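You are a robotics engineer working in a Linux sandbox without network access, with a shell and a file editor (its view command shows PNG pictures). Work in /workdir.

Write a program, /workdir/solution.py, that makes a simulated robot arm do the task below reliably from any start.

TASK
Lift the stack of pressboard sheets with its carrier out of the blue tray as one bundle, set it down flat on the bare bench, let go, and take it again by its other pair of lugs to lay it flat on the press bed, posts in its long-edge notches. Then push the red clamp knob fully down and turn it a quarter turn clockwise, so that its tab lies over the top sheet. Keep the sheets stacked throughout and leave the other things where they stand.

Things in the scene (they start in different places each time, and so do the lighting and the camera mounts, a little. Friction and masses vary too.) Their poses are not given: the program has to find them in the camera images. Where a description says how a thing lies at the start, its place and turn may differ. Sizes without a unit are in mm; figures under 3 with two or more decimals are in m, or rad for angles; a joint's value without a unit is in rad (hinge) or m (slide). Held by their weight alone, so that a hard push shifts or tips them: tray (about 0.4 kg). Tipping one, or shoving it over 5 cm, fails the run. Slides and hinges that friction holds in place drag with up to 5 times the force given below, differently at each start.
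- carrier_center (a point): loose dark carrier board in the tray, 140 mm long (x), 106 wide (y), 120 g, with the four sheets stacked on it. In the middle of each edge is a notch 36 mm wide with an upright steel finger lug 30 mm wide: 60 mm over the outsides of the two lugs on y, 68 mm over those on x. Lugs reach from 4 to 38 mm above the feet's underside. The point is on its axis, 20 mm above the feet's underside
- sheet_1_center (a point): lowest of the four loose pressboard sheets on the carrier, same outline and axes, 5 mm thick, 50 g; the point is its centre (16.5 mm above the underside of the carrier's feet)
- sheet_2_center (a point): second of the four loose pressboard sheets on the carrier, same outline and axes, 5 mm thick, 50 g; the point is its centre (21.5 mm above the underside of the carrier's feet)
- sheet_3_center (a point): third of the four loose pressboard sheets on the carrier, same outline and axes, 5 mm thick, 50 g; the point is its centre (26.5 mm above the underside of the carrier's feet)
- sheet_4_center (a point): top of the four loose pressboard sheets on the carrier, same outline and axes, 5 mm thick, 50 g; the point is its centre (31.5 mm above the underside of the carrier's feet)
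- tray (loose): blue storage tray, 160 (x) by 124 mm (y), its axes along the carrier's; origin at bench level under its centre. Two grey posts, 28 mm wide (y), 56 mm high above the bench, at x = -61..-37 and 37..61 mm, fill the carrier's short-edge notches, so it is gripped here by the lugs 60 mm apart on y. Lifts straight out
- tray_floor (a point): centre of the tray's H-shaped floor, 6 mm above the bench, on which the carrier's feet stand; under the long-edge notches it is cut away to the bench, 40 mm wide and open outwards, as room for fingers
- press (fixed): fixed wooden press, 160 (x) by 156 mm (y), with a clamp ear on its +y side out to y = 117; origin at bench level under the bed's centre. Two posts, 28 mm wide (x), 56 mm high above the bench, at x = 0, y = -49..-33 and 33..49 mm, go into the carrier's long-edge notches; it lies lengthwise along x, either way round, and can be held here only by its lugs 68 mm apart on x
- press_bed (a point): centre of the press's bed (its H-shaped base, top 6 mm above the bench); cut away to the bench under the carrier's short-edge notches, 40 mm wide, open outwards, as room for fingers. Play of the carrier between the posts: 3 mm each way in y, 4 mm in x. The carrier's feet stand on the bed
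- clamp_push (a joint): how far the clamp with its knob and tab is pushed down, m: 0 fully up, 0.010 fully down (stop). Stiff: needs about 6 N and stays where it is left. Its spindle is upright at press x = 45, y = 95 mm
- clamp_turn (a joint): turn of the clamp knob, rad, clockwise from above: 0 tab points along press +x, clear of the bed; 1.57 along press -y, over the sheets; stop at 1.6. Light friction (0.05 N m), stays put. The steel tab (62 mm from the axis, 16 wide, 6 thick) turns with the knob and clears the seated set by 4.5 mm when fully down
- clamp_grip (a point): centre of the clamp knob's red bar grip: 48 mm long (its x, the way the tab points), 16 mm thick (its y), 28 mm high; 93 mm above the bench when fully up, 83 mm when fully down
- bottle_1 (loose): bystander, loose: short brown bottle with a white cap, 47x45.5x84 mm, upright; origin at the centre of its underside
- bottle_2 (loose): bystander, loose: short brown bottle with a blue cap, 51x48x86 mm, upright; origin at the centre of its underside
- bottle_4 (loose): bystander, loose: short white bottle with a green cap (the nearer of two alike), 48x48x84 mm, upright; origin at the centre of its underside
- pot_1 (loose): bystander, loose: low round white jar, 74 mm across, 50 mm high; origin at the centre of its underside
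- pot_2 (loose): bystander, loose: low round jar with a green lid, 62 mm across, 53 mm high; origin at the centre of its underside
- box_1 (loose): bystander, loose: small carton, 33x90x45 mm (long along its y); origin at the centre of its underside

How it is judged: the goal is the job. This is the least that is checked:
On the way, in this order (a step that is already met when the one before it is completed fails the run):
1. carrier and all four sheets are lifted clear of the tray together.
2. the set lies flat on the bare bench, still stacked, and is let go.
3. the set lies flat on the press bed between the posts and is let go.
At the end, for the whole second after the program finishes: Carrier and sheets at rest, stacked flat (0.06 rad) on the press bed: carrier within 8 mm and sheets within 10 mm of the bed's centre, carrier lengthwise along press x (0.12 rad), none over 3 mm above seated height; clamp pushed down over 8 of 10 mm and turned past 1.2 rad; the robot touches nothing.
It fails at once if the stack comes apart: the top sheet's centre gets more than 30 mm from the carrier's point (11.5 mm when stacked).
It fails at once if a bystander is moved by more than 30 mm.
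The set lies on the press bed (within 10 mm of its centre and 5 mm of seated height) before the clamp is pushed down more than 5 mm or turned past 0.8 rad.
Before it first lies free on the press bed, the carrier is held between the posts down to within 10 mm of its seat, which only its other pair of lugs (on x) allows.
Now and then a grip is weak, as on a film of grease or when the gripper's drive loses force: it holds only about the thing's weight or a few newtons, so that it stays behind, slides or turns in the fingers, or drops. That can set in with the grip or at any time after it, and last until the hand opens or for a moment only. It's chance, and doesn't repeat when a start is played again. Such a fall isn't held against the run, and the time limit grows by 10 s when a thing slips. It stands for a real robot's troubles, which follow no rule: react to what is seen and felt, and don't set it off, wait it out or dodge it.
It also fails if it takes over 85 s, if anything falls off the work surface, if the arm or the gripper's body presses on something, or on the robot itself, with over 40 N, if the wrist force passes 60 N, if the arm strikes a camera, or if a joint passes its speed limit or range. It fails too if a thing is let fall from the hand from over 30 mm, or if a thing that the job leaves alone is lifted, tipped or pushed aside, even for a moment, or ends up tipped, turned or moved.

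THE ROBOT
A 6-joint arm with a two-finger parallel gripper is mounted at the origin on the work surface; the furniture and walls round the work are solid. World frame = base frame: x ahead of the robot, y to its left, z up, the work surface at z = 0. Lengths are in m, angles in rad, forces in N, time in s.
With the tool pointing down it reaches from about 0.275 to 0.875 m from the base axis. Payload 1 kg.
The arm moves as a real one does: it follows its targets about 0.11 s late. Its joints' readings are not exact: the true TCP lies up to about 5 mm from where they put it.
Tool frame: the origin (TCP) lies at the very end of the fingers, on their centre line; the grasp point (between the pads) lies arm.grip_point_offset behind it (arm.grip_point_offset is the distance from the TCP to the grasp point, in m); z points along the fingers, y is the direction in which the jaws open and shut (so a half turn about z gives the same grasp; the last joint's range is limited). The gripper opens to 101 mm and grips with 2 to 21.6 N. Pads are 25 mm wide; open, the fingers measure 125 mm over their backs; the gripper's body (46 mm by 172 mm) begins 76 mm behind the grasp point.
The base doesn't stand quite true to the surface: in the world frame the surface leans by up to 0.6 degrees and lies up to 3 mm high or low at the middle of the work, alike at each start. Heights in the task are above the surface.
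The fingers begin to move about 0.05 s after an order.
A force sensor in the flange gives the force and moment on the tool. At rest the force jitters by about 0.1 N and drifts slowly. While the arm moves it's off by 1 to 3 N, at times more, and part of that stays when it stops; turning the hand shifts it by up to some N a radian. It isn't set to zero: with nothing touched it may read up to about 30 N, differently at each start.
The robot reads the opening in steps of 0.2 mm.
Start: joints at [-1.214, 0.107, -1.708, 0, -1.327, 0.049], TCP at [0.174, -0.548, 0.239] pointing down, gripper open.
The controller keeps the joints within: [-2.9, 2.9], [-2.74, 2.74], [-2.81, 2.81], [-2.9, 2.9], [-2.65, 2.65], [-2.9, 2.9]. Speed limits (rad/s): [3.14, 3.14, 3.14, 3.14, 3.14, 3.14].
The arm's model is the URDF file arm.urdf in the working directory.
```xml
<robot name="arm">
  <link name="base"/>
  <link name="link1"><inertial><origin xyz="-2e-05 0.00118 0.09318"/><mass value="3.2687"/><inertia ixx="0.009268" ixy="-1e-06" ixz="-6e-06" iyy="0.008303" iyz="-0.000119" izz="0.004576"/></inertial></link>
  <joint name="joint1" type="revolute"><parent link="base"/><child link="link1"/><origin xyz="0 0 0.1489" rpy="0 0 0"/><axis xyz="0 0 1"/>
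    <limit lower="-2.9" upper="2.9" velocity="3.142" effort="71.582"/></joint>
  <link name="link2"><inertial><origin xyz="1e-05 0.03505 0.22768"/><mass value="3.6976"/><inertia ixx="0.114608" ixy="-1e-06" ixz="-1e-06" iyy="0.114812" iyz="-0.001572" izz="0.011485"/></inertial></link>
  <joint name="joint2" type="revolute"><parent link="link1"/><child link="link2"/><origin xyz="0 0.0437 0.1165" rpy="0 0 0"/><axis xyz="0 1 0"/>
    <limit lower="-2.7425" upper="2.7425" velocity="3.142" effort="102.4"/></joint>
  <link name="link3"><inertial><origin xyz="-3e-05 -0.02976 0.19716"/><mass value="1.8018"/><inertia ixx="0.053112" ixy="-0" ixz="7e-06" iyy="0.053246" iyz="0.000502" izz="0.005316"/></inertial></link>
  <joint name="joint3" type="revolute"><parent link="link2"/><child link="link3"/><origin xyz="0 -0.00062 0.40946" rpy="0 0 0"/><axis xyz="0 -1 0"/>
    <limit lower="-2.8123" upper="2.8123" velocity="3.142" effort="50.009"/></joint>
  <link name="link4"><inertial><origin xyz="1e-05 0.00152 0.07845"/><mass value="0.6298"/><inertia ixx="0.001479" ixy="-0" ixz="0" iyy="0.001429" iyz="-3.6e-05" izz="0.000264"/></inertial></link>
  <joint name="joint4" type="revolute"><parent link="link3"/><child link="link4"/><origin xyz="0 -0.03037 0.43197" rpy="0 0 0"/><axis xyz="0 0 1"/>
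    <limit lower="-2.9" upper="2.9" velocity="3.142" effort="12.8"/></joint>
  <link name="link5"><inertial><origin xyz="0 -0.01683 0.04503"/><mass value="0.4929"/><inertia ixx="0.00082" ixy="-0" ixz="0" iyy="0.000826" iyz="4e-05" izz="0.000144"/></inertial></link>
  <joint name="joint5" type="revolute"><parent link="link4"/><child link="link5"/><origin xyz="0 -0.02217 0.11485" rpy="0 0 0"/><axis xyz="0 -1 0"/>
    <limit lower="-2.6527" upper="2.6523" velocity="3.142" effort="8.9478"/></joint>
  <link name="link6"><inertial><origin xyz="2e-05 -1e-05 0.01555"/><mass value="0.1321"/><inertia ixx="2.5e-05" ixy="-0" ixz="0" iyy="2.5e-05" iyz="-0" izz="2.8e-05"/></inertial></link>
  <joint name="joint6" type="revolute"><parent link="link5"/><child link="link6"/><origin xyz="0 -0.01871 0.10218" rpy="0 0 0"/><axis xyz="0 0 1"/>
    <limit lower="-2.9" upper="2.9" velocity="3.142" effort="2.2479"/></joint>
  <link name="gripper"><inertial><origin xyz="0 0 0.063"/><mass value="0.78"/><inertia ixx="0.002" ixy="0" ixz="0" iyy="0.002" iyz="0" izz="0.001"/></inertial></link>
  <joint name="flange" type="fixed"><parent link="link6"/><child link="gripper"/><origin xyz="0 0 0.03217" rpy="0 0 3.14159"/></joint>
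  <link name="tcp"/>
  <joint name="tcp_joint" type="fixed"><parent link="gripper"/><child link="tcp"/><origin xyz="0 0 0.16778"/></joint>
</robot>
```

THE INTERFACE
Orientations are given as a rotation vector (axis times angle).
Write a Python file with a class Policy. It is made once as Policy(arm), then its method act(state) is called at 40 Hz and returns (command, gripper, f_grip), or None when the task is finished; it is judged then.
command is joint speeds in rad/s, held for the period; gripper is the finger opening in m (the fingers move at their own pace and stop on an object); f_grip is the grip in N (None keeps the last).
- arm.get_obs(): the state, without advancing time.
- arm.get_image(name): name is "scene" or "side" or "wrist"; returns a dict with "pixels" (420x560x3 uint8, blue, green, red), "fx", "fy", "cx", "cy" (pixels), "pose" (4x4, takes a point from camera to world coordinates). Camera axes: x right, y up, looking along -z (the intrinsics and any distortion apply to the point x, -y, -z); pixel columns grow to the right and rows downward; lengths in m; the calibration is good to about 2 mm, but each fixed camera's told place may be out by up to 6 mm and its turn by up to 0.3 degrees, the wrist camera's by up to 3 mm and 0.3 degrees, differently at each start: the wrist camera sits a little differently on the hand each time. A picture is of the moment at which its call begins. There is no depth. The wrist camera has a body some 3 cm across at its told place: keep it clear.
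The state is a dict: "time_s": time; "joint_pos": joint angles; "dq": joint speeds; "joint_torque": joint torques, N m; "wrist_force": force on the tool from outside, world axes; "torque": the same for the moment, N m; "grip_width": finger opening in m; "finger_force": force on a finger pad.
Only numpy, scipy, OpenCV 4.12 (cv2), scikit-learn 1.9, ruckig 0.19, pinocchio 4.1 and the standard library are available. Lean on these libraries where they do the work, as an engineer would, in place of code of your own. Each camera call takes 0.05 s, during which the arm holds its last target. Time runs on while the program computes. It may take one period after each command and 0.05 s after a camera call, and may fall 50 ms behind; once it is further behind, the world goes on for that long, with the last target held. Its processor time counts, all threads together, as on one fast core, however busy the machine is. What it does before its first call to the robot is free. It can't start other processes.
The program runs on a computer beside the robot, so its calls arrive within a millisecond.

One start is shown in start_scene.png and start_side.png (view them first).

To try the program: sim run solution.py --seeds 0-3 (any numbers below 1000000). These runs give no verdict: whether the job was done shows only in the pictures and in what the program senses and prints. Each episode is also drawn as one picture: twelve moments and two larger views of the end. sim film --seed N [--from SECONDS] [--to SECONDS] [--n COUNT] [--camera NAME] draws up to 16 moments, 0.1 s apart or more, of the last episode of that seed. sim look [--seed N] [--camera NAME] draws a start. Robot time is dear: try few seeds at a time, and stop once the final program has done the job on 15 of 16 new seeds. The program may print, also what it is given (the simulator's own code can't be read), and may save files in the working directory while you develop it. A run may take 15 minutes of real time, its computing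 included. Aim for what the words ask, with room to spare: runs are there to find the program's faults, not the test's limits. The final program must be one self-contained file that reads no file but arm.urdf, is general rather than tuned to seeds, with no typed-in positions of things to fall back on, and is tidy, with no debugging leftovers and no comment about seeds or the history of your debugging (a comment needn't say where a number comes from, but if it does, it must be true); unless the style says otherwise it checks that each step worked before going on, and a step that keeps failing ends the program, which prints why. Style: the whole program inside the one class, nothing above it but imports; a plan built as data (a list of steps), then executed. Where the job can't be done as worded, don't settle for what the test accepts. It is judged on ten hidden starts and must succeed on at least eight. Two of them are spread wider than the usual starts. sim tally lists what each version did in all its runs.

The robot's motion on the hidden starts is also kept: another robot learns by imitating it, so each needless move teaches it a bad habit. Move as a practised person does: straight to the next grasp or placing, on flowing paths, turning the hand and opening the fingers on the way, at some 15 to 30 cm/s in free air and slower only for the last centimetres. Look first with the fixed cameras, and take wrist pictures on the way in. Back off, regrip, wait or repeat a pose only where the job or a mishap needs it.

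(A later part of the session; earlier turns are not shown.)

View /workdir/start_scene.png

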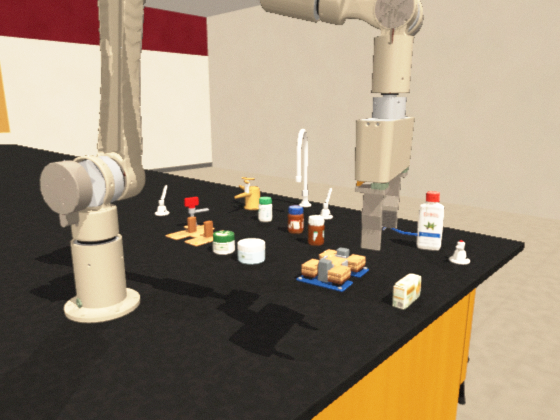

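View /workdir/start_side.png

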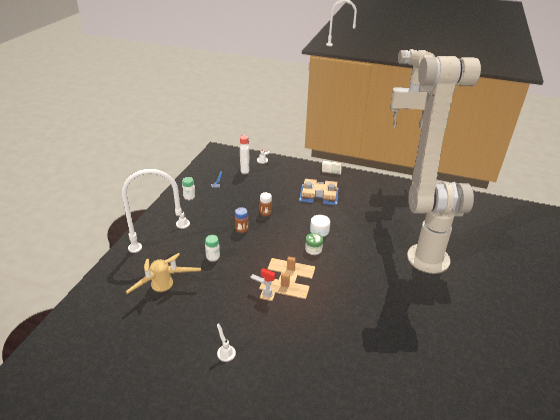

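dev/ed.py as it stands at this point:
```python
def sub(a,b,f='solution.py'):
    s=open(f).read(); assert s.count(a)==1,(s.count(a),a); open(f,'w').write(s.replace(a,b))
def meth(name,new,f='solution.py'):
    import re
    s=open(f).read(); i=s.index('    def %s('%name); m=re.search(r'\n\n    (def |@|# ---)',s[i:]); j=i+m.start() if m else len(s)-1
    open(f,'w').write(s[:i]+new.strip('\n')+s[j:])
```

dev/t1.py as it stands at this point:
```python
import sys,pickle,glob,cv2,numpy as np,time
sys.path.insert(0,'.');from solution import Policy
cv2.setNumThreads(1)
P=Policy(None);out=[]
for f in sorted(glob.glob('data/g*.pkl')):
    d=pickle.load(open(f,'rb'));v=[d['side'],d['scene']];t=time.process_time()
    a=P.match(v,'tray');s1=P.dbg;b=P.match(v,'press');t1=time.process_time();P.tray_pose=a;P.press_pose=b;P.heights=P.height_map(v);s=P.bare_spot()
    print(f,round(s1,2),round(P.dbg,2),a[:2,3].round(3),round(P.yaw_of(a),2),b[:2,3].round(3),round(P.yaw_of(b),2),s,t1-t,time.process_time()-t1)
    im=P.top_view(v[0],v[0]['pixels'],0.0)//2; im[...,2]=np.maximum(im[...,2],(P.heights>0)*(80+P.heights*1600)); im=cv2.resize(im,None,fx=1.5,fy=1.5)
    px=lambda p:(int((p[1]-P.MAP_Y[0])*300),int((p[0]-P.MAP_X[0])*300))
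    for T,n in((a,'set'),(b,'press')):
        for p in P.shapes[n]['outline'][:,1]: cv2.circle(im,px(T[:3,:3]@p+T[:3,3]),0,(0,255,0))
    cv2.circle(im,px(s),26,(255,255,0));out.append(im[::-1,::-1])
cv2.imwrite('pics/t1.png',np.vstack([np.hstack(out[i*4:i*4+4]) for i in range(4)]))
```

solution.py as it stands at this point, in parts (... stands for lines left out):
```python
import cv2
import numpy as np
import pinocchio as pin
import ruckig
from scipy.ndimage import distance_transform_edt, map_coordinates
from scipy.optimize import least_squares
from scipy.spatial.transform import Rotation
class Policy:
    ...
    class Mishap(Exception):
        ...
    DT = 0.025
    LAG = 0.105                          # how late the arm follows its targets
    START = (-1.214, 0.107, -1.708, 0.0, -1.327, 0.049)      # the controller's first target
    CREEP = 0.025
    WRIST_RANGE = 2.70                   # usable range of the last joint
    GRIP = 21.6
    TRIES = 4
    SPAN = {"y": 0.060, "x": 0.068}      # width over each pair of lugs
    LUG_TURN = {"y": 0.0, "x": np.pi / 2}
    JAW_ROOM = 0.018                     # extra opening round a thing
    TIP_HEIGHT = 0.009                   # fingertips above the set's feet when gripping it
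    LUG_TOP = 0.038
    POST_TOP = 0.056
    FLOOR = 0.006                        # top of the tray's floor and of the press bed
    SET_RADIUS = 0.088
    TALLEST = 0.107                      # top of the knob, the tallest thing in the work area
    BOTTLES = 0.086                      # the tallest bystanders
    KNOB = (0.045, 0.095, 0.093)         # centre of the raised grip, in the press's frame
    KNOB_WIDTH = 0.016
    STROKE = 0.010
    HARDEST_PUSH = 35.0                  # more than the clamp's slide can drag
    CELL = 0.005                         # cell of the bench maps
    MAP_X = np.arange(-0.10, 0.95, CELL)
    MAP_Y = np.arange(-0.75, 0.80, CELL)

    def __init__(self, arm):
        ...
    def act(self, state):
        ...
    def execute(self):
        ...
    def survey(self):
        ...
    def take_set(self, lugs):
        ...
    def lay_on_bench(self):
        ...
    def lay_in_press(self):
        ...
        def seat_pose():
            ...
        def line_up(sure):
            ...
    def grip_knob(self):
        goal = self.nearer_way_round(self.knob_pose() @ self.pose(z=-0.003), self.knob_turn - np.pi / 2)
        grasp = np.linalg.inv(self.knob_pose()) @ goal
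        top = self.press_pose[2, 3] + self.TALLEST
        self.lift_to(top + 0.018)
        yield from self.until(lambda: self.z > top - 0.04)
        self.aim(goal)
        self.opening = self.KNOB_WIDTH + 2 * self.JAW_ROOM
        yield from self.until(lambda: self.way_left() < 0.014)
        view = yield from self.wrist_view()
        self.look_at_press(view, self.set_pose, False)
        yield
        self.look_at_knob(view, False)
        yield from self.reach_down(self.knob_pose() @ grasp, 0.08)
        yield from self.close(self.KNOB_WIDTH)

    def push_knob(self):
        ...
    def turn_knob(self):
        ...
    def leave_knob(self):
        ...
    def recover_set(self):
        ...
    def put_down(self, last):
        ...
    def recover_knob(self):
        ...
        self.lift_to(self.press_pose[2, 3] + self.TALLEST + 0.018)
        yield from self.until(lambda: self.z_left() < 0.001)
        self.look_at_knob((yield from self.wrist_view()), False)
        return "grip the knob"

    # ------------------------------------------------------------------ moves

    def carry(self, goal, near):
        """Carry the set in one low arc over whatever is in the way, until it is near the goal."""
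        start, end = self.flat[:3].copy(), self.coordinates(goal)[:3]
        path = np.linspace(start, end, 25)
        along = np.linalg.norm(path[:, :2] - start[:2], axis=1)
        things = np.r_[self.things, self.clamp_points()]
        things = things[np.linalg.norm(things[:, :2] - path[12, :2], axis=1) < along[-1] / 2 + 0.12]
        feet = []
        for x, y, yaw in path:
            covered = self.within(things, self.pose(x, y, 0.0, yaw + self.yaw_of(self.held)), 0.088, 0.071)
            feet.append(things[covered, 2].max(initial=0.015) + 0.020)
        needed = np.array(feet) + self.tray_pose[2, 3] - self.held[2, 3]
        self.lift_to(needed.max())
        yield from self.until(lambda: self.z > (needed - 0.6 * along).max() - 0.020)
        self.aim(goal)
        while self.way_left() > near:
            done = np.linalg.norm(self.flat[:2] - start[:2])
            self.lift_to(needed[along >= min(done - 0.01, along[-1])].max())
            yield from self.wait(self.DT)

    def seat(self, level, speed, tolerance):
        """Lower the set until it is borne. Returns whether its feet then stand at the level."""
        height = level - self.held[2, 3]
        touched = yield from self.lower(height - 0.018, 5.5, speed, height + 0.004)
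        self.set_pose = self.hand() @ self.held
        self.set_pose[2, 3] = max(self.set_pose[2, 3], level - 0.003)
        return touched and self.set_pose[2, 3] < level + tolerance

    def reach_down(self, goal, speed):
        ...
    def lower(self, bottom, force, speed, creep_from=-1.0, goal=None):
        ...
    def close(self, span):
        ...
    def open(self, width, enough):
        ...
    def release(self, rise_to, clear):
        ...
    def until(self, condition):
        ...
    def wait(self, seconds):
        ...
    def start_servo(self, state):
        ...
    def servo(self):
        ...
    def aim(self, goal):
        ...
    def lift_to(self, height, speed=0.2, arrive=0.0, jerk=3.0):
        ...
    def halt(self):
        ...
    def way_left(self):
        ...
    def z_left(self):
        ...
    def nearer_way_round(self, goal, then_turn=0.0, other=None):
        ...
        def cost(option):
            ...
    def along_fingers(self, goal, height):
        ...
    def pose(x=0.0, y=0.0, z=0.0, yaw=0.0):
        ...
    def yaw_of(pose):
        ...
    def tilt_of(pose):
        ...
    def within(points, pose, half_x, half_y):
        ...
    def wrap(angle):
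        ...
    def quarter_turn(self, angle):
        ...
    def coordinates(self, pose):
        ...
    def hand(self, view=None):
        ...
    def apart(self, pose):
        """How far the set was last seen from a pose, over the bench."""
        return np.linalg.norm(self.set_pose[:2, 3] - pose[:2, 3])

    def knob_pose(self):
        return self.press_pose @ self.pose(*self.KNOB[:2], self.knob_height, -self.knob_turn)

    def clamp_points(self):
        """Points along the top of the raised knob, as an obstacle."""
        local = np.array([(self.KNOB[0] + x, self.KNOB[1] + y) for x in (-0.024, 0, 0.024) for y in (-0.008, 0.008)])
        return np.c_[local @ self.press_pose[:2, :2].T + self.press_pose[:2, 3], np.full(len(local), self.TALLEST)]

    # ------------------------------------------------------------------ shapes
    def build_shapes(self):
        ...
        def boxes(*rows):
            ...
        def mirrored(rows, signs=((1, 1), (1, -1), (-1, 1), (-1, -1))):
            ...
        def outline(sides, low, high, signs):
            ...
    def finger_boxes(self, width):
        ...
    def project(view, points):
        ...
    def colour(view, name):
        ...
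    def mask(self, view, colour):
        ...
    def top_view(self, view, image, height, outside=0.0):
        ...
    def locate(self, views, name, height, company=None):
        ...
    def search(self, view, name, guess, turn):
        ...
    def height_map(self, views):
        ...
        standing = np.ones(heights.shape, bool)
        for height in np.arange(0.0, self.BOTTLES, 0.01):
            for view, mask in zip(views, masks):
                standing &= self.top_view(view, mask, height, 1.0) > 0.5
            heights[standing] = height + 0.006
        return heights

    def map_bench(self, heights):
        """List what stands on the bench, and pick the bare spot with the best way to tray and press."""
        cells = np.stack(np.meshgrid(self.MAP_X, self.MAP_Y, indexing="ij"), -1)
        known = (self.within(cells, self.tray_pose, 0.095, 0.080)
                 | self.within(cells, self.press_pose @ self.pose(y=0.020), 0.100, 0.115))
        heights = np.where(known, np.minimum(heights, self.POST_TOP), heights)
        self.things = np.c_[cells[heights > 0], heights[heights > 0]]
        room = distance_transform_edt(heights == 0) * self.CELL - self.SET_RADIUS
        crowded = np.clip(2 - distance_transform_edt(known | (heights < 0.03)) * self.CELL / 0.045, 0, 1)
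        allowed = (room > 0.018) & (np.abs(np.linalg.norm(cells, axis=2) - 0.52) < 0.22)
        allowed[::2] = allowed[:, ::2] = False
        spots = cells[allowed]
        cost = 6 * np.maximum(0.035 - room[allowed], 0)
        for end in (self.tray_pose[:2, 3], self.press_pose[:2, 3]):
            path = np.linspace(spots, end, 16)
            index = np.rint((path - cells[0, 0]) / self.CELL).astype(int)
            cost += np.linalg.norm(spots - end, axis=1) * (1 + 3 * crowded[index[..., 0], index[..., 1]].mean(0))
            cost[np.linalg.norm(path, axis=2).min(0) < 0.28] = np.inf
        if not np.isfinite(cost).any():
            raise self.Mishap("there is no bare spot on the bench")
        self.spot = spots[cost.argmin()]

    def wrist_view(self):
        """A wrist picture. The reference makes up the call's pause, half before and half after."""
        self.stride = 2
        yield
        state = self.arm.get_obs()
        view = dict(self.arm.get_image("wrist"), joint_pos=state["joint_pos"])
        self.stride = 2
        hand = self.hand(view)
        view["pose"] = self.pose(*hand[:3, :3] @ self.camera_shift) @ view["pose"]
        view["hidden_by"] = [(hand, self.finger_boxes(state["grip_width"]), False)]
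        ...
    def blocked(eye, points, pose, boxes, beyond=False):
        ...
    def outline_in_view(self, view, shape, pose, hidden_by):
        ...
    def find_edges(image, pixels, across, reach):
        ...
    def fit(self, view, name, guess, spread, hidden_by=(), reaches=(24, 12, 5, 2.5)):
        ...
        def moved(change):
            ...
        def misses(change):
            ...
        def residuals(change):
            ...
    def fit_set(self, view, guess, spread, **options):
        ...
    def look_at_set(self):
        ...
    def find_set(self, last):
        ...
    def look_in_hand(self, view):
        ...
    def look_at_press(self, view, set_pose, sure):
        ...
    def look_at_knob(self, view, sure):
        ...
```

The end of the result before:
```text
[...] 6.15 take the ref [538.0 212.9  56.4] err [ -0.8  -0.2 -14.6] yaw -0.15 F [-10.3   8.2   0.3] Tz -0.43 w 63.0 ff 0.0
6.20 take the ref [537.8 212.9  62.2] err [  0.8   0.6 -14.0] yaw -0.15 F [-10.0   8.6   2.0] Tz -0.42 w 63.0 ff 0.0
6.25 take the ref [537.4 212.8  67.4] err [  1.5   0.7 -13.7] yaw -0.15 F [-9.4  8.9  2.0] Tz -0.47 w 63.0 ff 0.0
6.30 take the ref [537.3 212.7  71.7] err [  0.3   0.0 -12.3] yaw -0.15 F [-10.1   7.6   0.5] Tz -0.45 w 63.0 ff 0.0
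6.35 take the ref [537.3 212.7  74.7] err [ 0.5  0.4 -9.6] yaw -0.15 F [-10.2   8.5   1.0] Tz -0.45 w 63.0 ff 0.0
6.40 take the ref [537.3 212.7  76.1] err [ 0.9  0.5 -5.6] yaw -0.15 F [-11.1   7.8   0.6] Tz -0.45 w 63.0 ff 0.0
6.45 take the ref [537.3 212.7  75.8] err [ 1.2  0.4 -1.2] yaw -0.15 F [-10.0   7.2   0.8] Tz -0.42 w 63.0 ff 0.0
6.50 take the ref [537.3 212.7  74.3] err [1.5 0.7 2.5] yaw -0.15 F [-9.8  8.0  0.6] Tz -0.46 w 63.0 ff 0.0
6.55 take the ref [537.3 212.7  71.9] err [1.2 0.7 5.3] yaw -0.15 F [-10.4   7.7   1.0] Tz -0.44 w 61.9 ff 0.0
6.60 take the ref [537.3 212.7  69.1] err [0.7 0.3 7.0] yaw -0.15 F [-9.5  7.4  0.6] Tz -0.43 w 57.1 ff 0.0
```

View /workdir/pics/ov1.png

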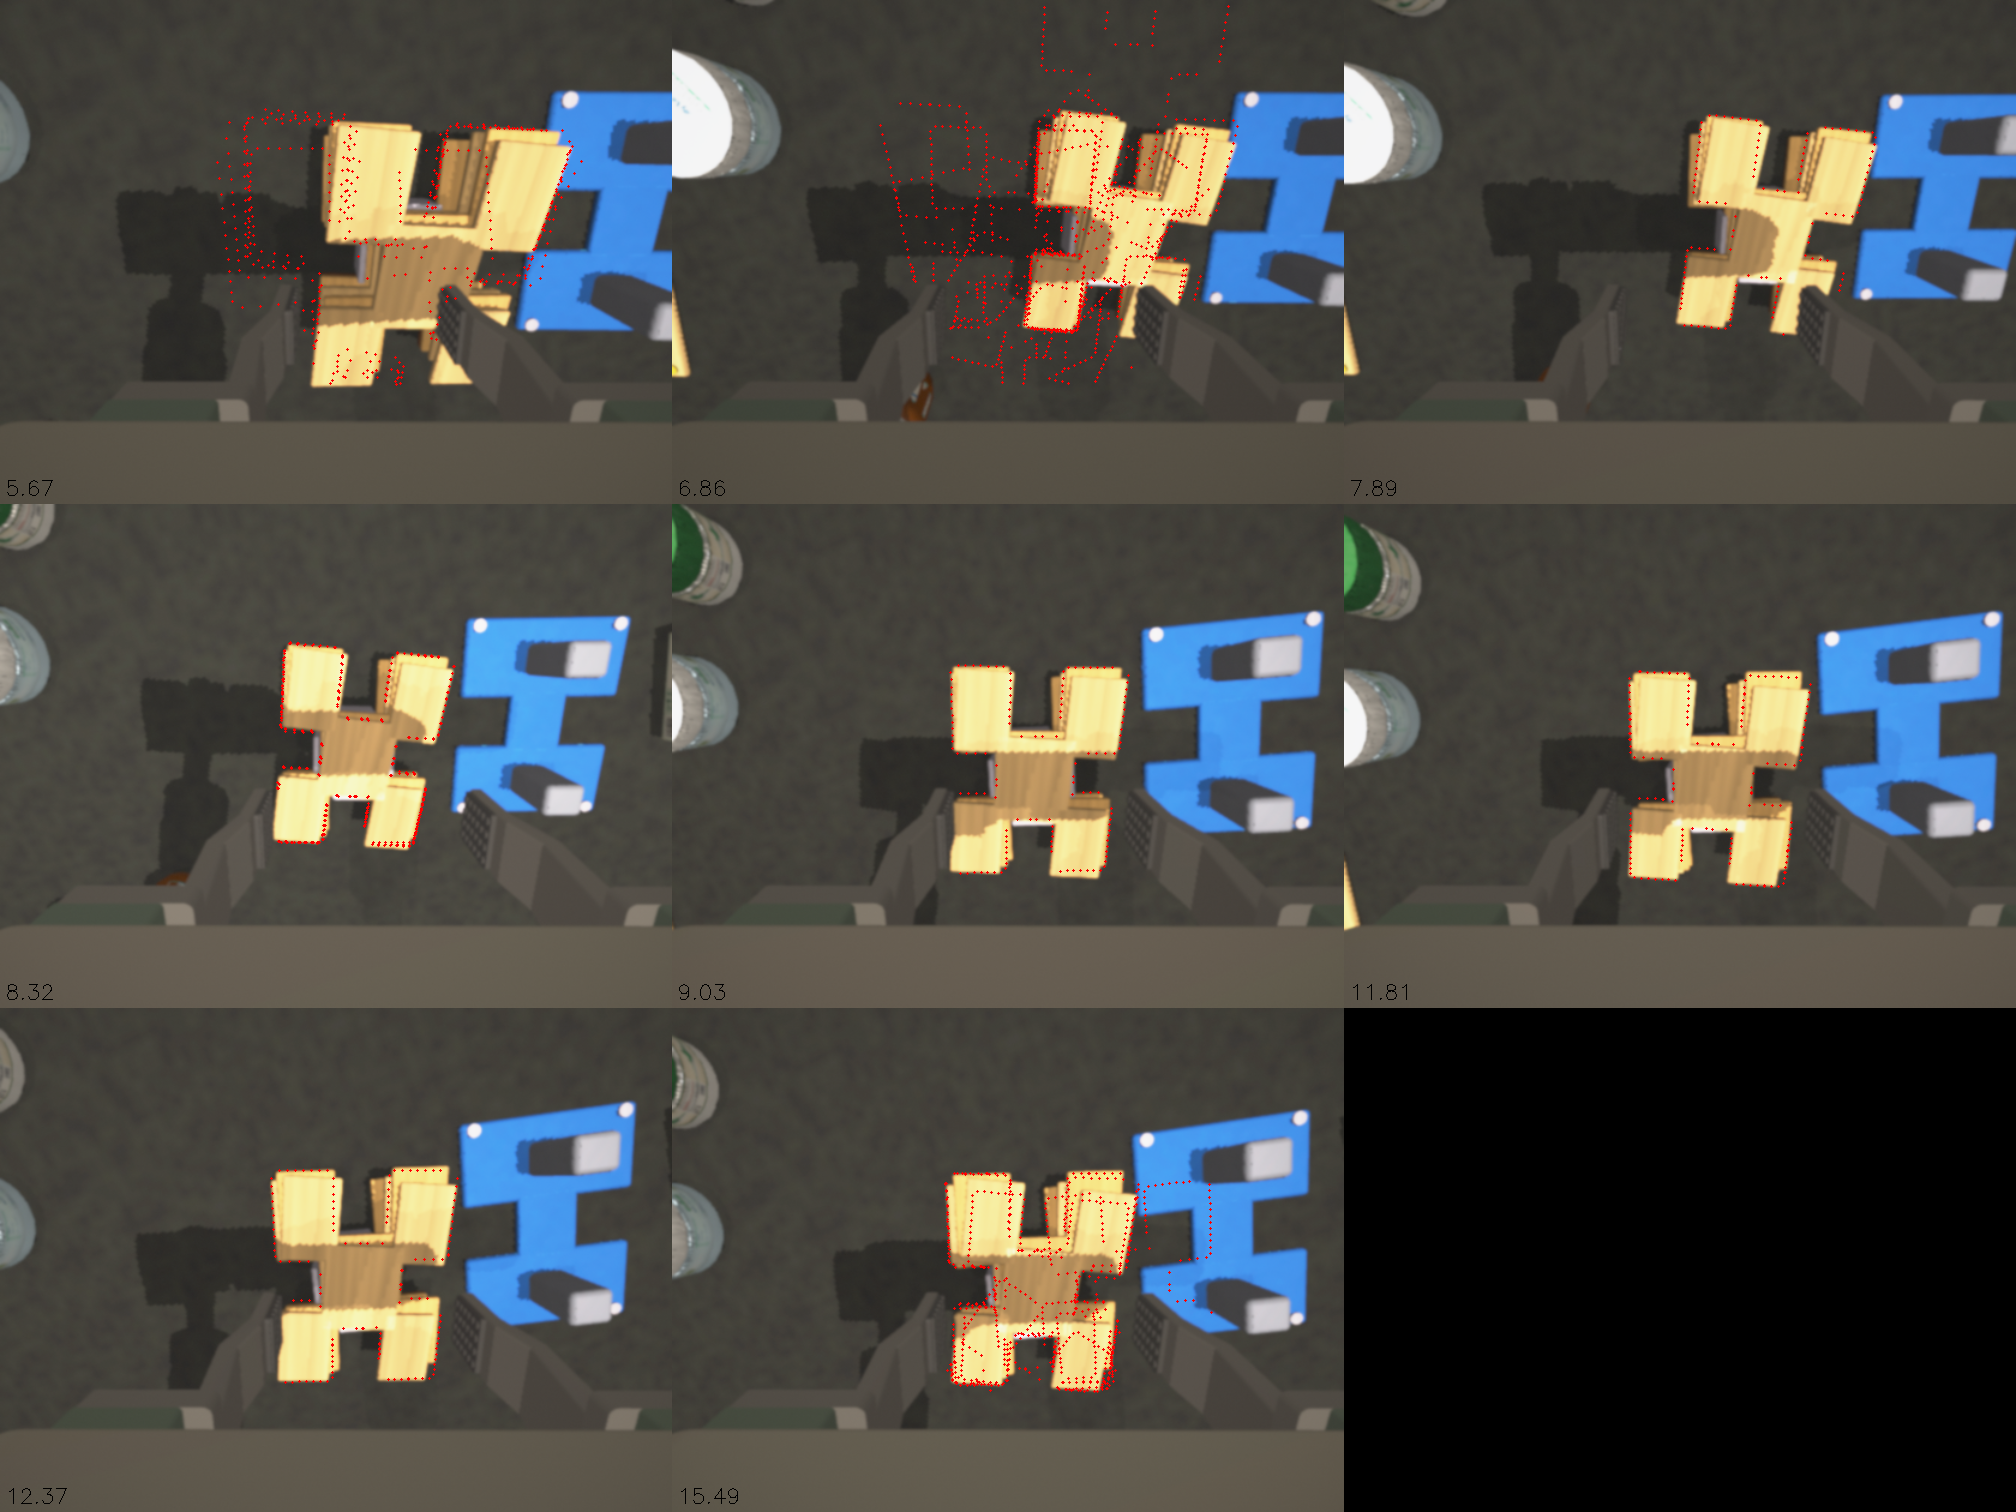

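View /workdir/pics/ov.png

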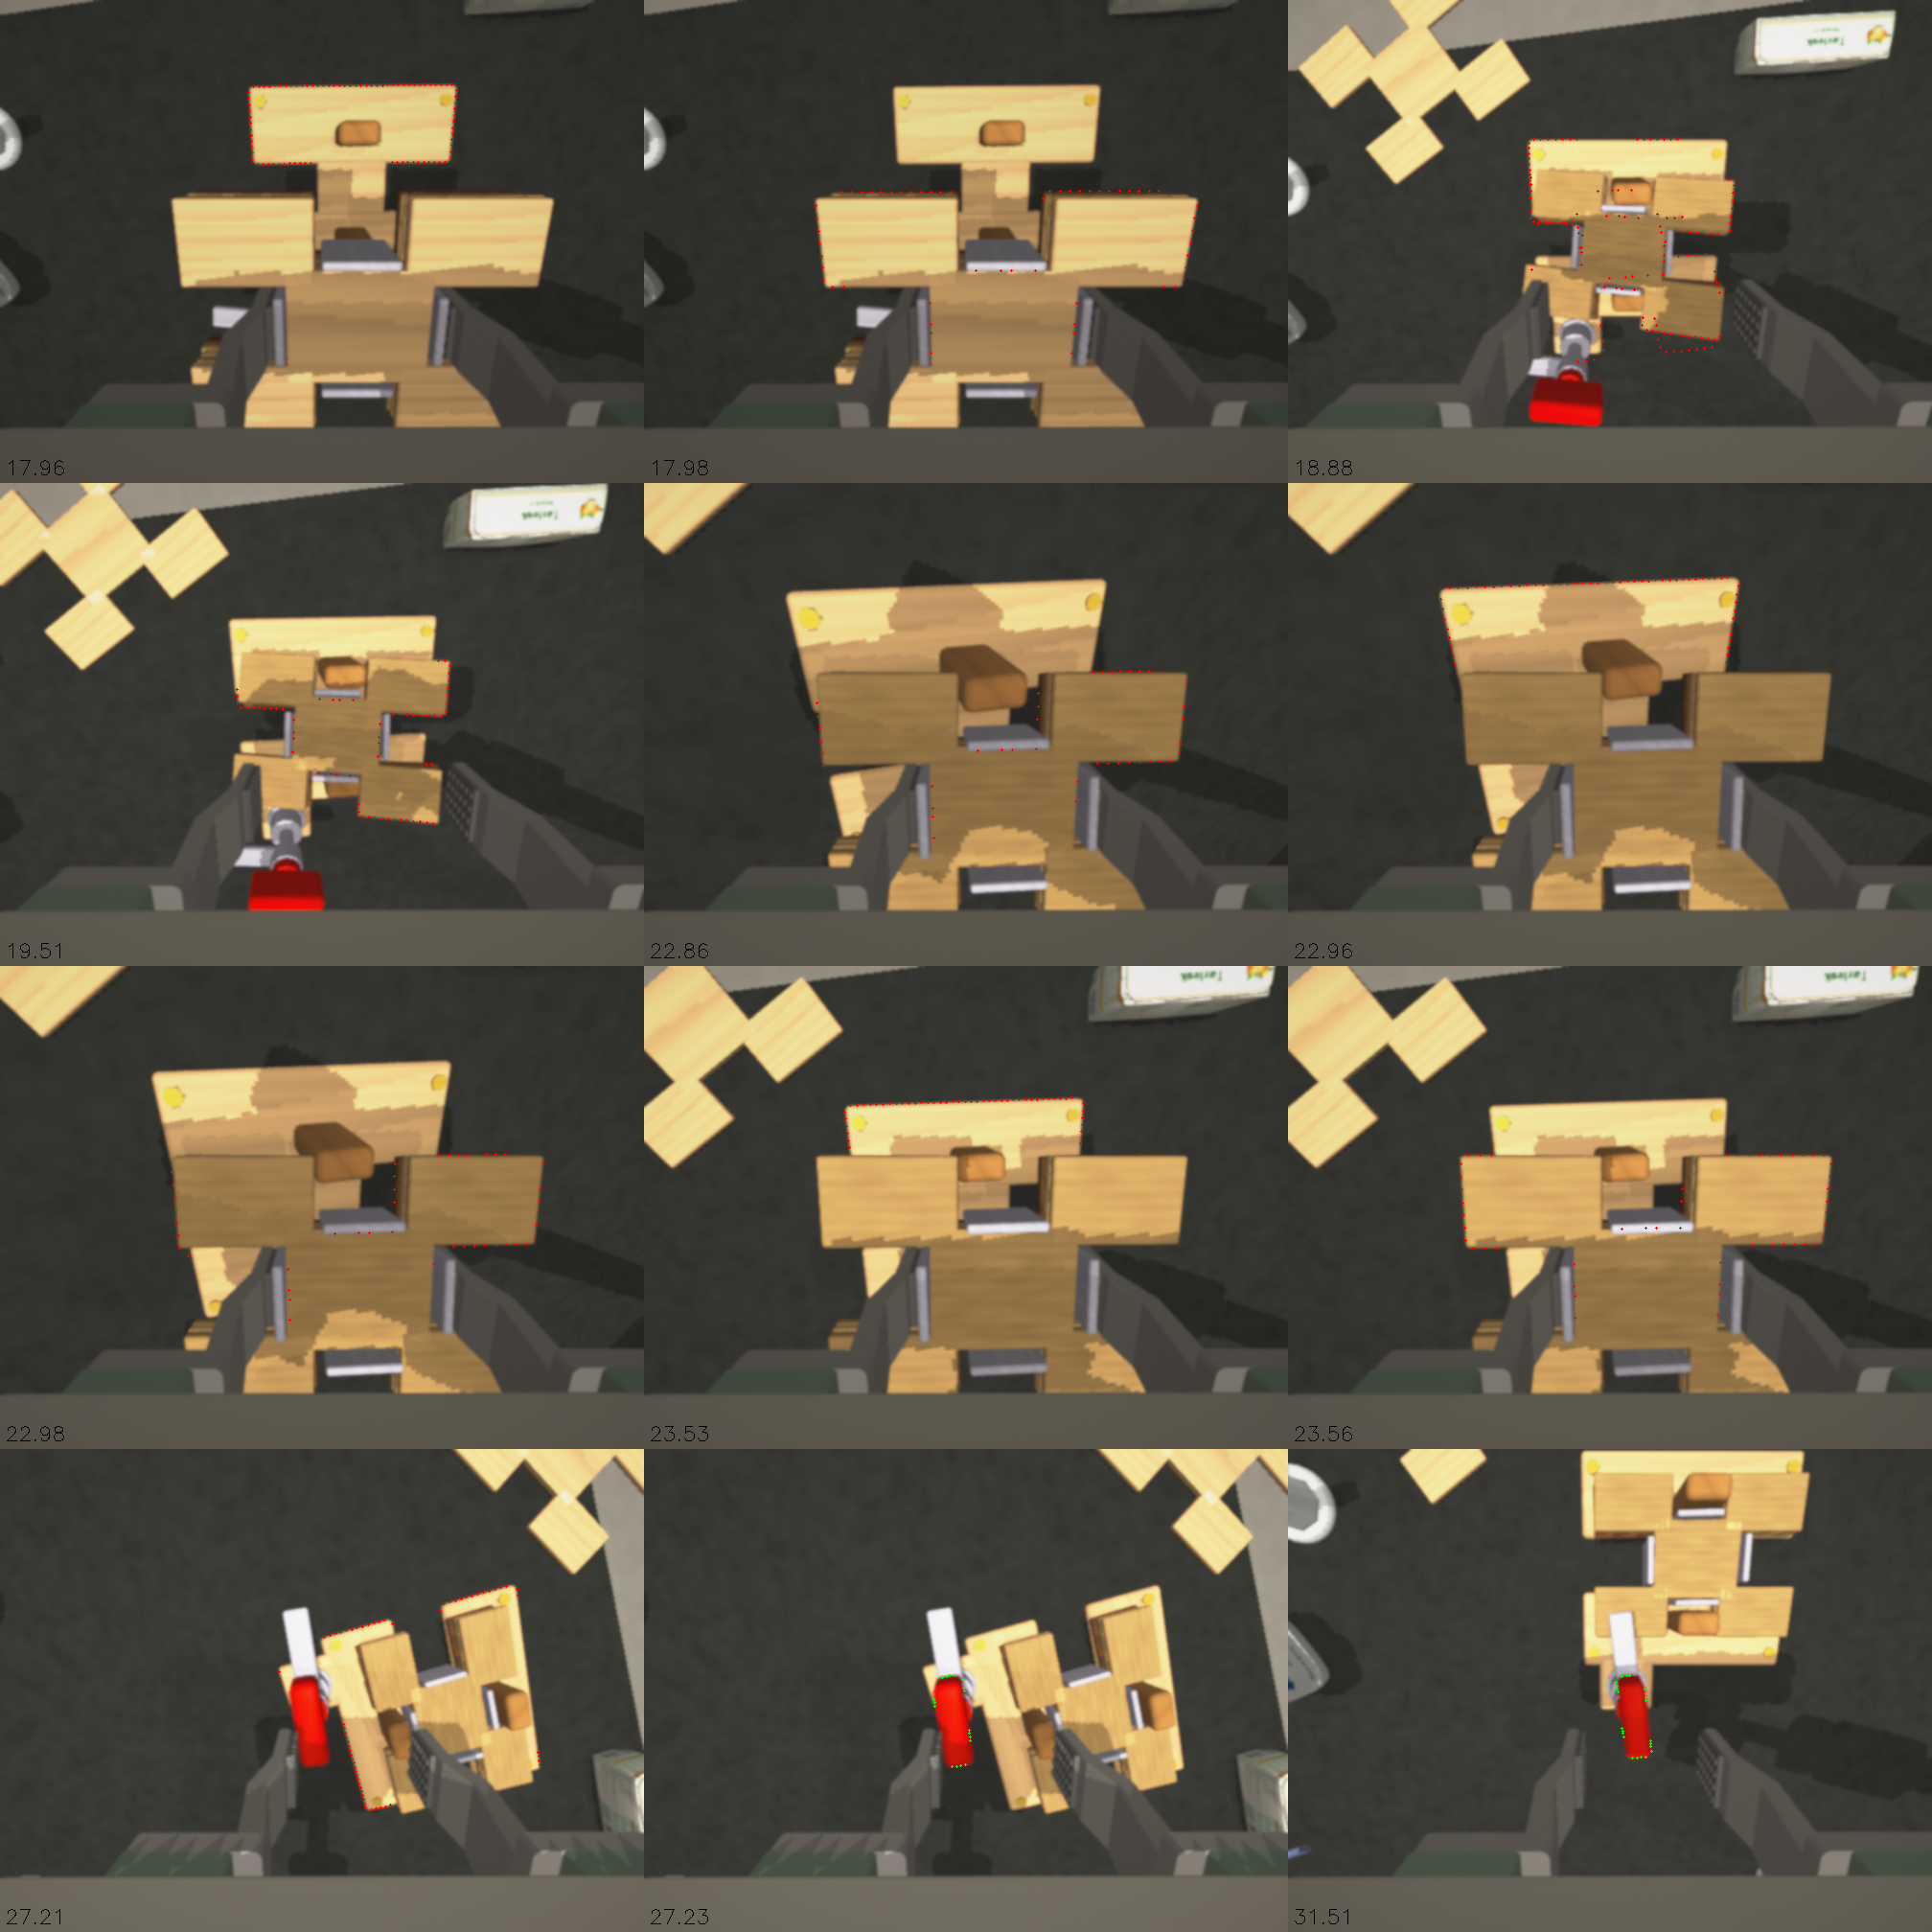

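```bash
cd /workdir; cat > /tmp/e.py <<'E'
import sys;sys.path.insert(0,'dev');from ed import *
meth('map_bench','''
    def map_bench(self, heights):
        """List what stands on the bench, and pick the bare spot with the shortest, lowest carries."""
        cells = np.stack(np.meshgrid(self.MAP_X, self.MAP_Y, indexing="ij"), -1)
        room = distance_transform_edt(heights == 0) * self.CELL - self.SET_RADIUS
        for pose, extent, posts in ((self.tray_pose, (0.0, 0.095, 0.080), (0.063, 0.016)),
                                    (self.press_pose, (0.020, 0.100, 0.115), (0.016, 0.051))):
            heights[self.within(cells, pose @ self.pose(y=extent[0]), *extent[1:])] = self.FLOOR
            heights[self.within(cells, pose, *posts)] = self.POST_TOP
        heights[self.within(cells, self.press_pose @ self.pose(*self.KNOB[:2]), 0.026, 0.014)] = self.TALLEST
        heights[self.within(cells, self.press_pose @ self.pose(0.085, 0.090), 0.026, 0.018)] = self.TAB_TOP
        self.things = np.c_[cells[heights > 0], heights[heights > 0]]
        over = cv2.dilate(np.float32(heights), cv2.getStructuringElement(cv2.MORPH_ELLIPSE, (35, 35)))
        allowed = (room > 0.018) & (np.abs(np.linalg.norm(cells, axis=2) - 0.52) < 0.22)
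        allowed[::2] = allowed[:, ::2] = False
        spots = cells[allowed]
        cost = 6 * np.maximum(0.035 - room[allowed], 0)
        for end in (self.tray_pose[:2, 3], self.press_pose[:2, 3]):
            path = np.linspace(spots, end, 16)
            index = np.rint((path - cells[0, 0]) / self.CELL).astype(int)
            height = over[index[..., 0], index[..., 1]]
            cost += np.linalg.norm(spots - end, axis=1) * (1 + 20 * height.mean(0)) + 8 * height[:-2].max(0)
            cost[np.linalg.norm(path, axis=2).min(0) < 0.28] = np.inf
        if not np.isfinite(cost).any():
            raise self.Mishap("there is no bare spot on the bench")
        self.spot = spots[cost.argmin()]
''')
meth('clamp_points','')
sub('''    KNOB_WIDTH''','''    TAB_TOP = 0.061
    KNOB_WIDTH''')
meth('carry','''
    def carry(self, goal, near):
        """Carry the set in a low arc over whatever is in the way, until it is near the goal."""
        start = self.flat[:2].copy()
        along, feet = self.clearance(self.flat[:3], self.coordinates(goal)[:3])
        needed = feet + self.tray_pose[2, 3] - self.held[2, 3]
        self.lift_to(needed[along < 0.14].max())
        yield from self.until(lambda: self.z > (needed - 0.5 * along).max() - 0.020)
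        self.aim(goal)
        while self.way_left() > near:
            ahead = along - min(np.linalg.norm(self.flat[:2] - start), along[-1])
            self.lift_to((needed - 0.5 * np.maximum(ahead - 0.14, 0))[ahead > -0.012].max())
            yield from self.wait(self.DT)

    def clearance(self, start, end):
        """Distances along a straight carry between two (x, y, yaw), and the height the feet need there."""
        path = np.linspace(start, end, 40)
        along = np.linalg.norm(path[:, :2] - start[:2], axis=1)
        things = self.things[np.linalg.norm(self.things[:, :2] - path[20, :2], axis=1) < along[-1] / 2 + 0.12]
        tops = [things[self.within(things, self.pose(x, y, 0.0, yaw + self.yaw_of(self.held)), 0.084, 0.067), 2]
                .max(initial=0.012) for x, y, yaw in path]
        return along, np.array(tops) + 0.018
''')
s=open('solution.py').read().replace('\n\n\n    ','\n\n    ');open('solution.py','w').write(s)
E
python /tmp/e.py; cat > dev/t1.py <<'E'
import sys,pickle,glob,cv2,numpy as np,time
sys.path.insert(0,'.');from solution import Policy
cv2.setNumThreads(1);out=[]
class A:
    def get_image(s,n): return dict(d[n])
for f in sorted(glob.glob('data/g*.pkl')):
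    d=pickle.load(open(f,'rb'));P=Policy(A());t=time.process_time();list(P.survey());t=time.process_time()-t
    P.held=np.eye(4);a,b=P.tray_pose,P.press_pose;w=lambda x:P.wrap(2*x)/2;ya,yb=w(P.yaw_of(a)),w(P.yaw_of(b));m=[*P.spot,(ya+yb)/2]
    r=[P.clearance(np.array(u),np.array(v)) for u,v in(([*a[:2,3],ya],m),(m,[*b[:2,3],yb]))]
    print(f[5:9],round(t,2),P.spot,*['%.2f %s'%(x[-1],(y[::4]*1000).astype(int)) for x,y in r])
    im=P.top_view(d['side'],d['side']['pixels'],0.0)//3
    i=np.rint((P.things[:,:2]-[P.MAP_X[0],P.MAP_Y[0]])/P.CELL).astype(int);im[i[:,0],i[:,1]]=cv2.applyColorMap(np.uint8(P.things[:,2:]*2380),cv2.COLORMAP_JET)[:,0]
    im=cv2.resize(im,None,fx=1.5,fy=1.5);px=lambda p:(int((p[1]-P.MAP_Y[0])*300),int((p[0]-P.MAP_X[0])*300))
    cv2.circle(im,px(P.spot),26,(255,255,255));[cv2.line(im,px(P.spot),px(T[:2,3]),(255,255,255)) for T in(a,b)];out.append(im[::-1,::-1])
cv2.imwrite('pics/t1.png',np.vstack([np.hstack(out[i*4:i*4+4]) for i in range(4)]))
E
OMP_NUM_THREADS=1 python dev/t1.py
```

View /workdir/pics/t1.png

```text
g000 0.29 [ 0.205 -0.225] 0.29 [74 74 74 74 74 30 30 30 30 30] 0.43 [30 30 30 30 30 30 94 84 74 74]
g001 0.26 [0.245 0.185] 0.42 [ 74 104 104 104 104 104  30  30  30  30] 0.25 [30 30 30 30 30 30 74 74 74 74]
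g002 0.27 [0.255 0.175] 0.35 [ 74  74  74  44  44  44 104 104  30  30] 0.49 [ 30  30 104 104 104 104  94  84  74 125]
g003 0.23 [ 0.245 -0.175] 0.61 [ 74  74  44 104 104 104 104 104  74  30] 0.23 [30 30 30 30 30 30 74 74 74 74]
g004 0.25 [ 0.525 -0.125] 0.45 [74 74 74 34 30 94 94 30 94 30] 0.26 [ 30  30  30 125 125 125 125 125 125 125]
g005 0.24 [ 0.495 -0.115] 0.23 [74 74 74 74 30 30 30 30 30 30] 0.34 [ 30  30  30  94 104 104 104 104 104  74]
g006 0.25 [ 0.565 -0.105] 0.21 [74 74 74 74 74 53 53 53 30 30] 0.33 [ 30  30  94  94 104 104  94  94  74  74]
g007 0.27 [ 0.295 -0.275] 0.55 [ 74 104 104 104 104 104 104  84  30  30] 0.23 [ 30  30  30  30  30  30  74 125  74  74]
g008 0.25 [0.505 0.155] 0.26 [74 74 74 74 34 34 34 30 30 30] 0.51 [ 30  30  30  30  30  30  44 125 125 125]
g009 0.3 [0.535 0.015] 0.23 [74 74 74 74 30 30 30 30 30 30] 0.25 [ 30  84  94  94 104 104 104  94  94  74]
g010 0.28 [ 0.235 -0.195] 0.56 [ 74  74  84  94 104 104 104 104  30  30] 0.32 [30 30 30 30 30 30 30 74 74 74]
g011 0.28 [ 0.245 -0.225] 0.54 [ 74  74 104 104 104 104 104  30  30  30] 0.28 [ 30  30  30  30  30  30  74  74 125  79]
g012 0.32 [ 0.525 -0.135] 0.23 [74 74 74 74 53 53 53 30 30 30] 0.34 [ 30  30  84  94 104 104 104 104 104  74]
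g013 0.26 [ 0.555 -0.085] 0.21 [74 74 74 74 53 53 53 53 30 30] 0.29 [ 30  30  30  84 104  94  94  74  74  74]
g014 0.29 [ 0.455 -0.155] 0.23 [74 74 74 74 30 30 30 30 30 30] 0.31 [ 30  74  94 104 104 104 104 104 104  74]
g015 0.31 [ 0.185 -0.295] 0.62 [ 74 104 104 104 104 104  30  30  30  30] 0.22 [30 30 30 30 30 30 74 74 74 74]
```

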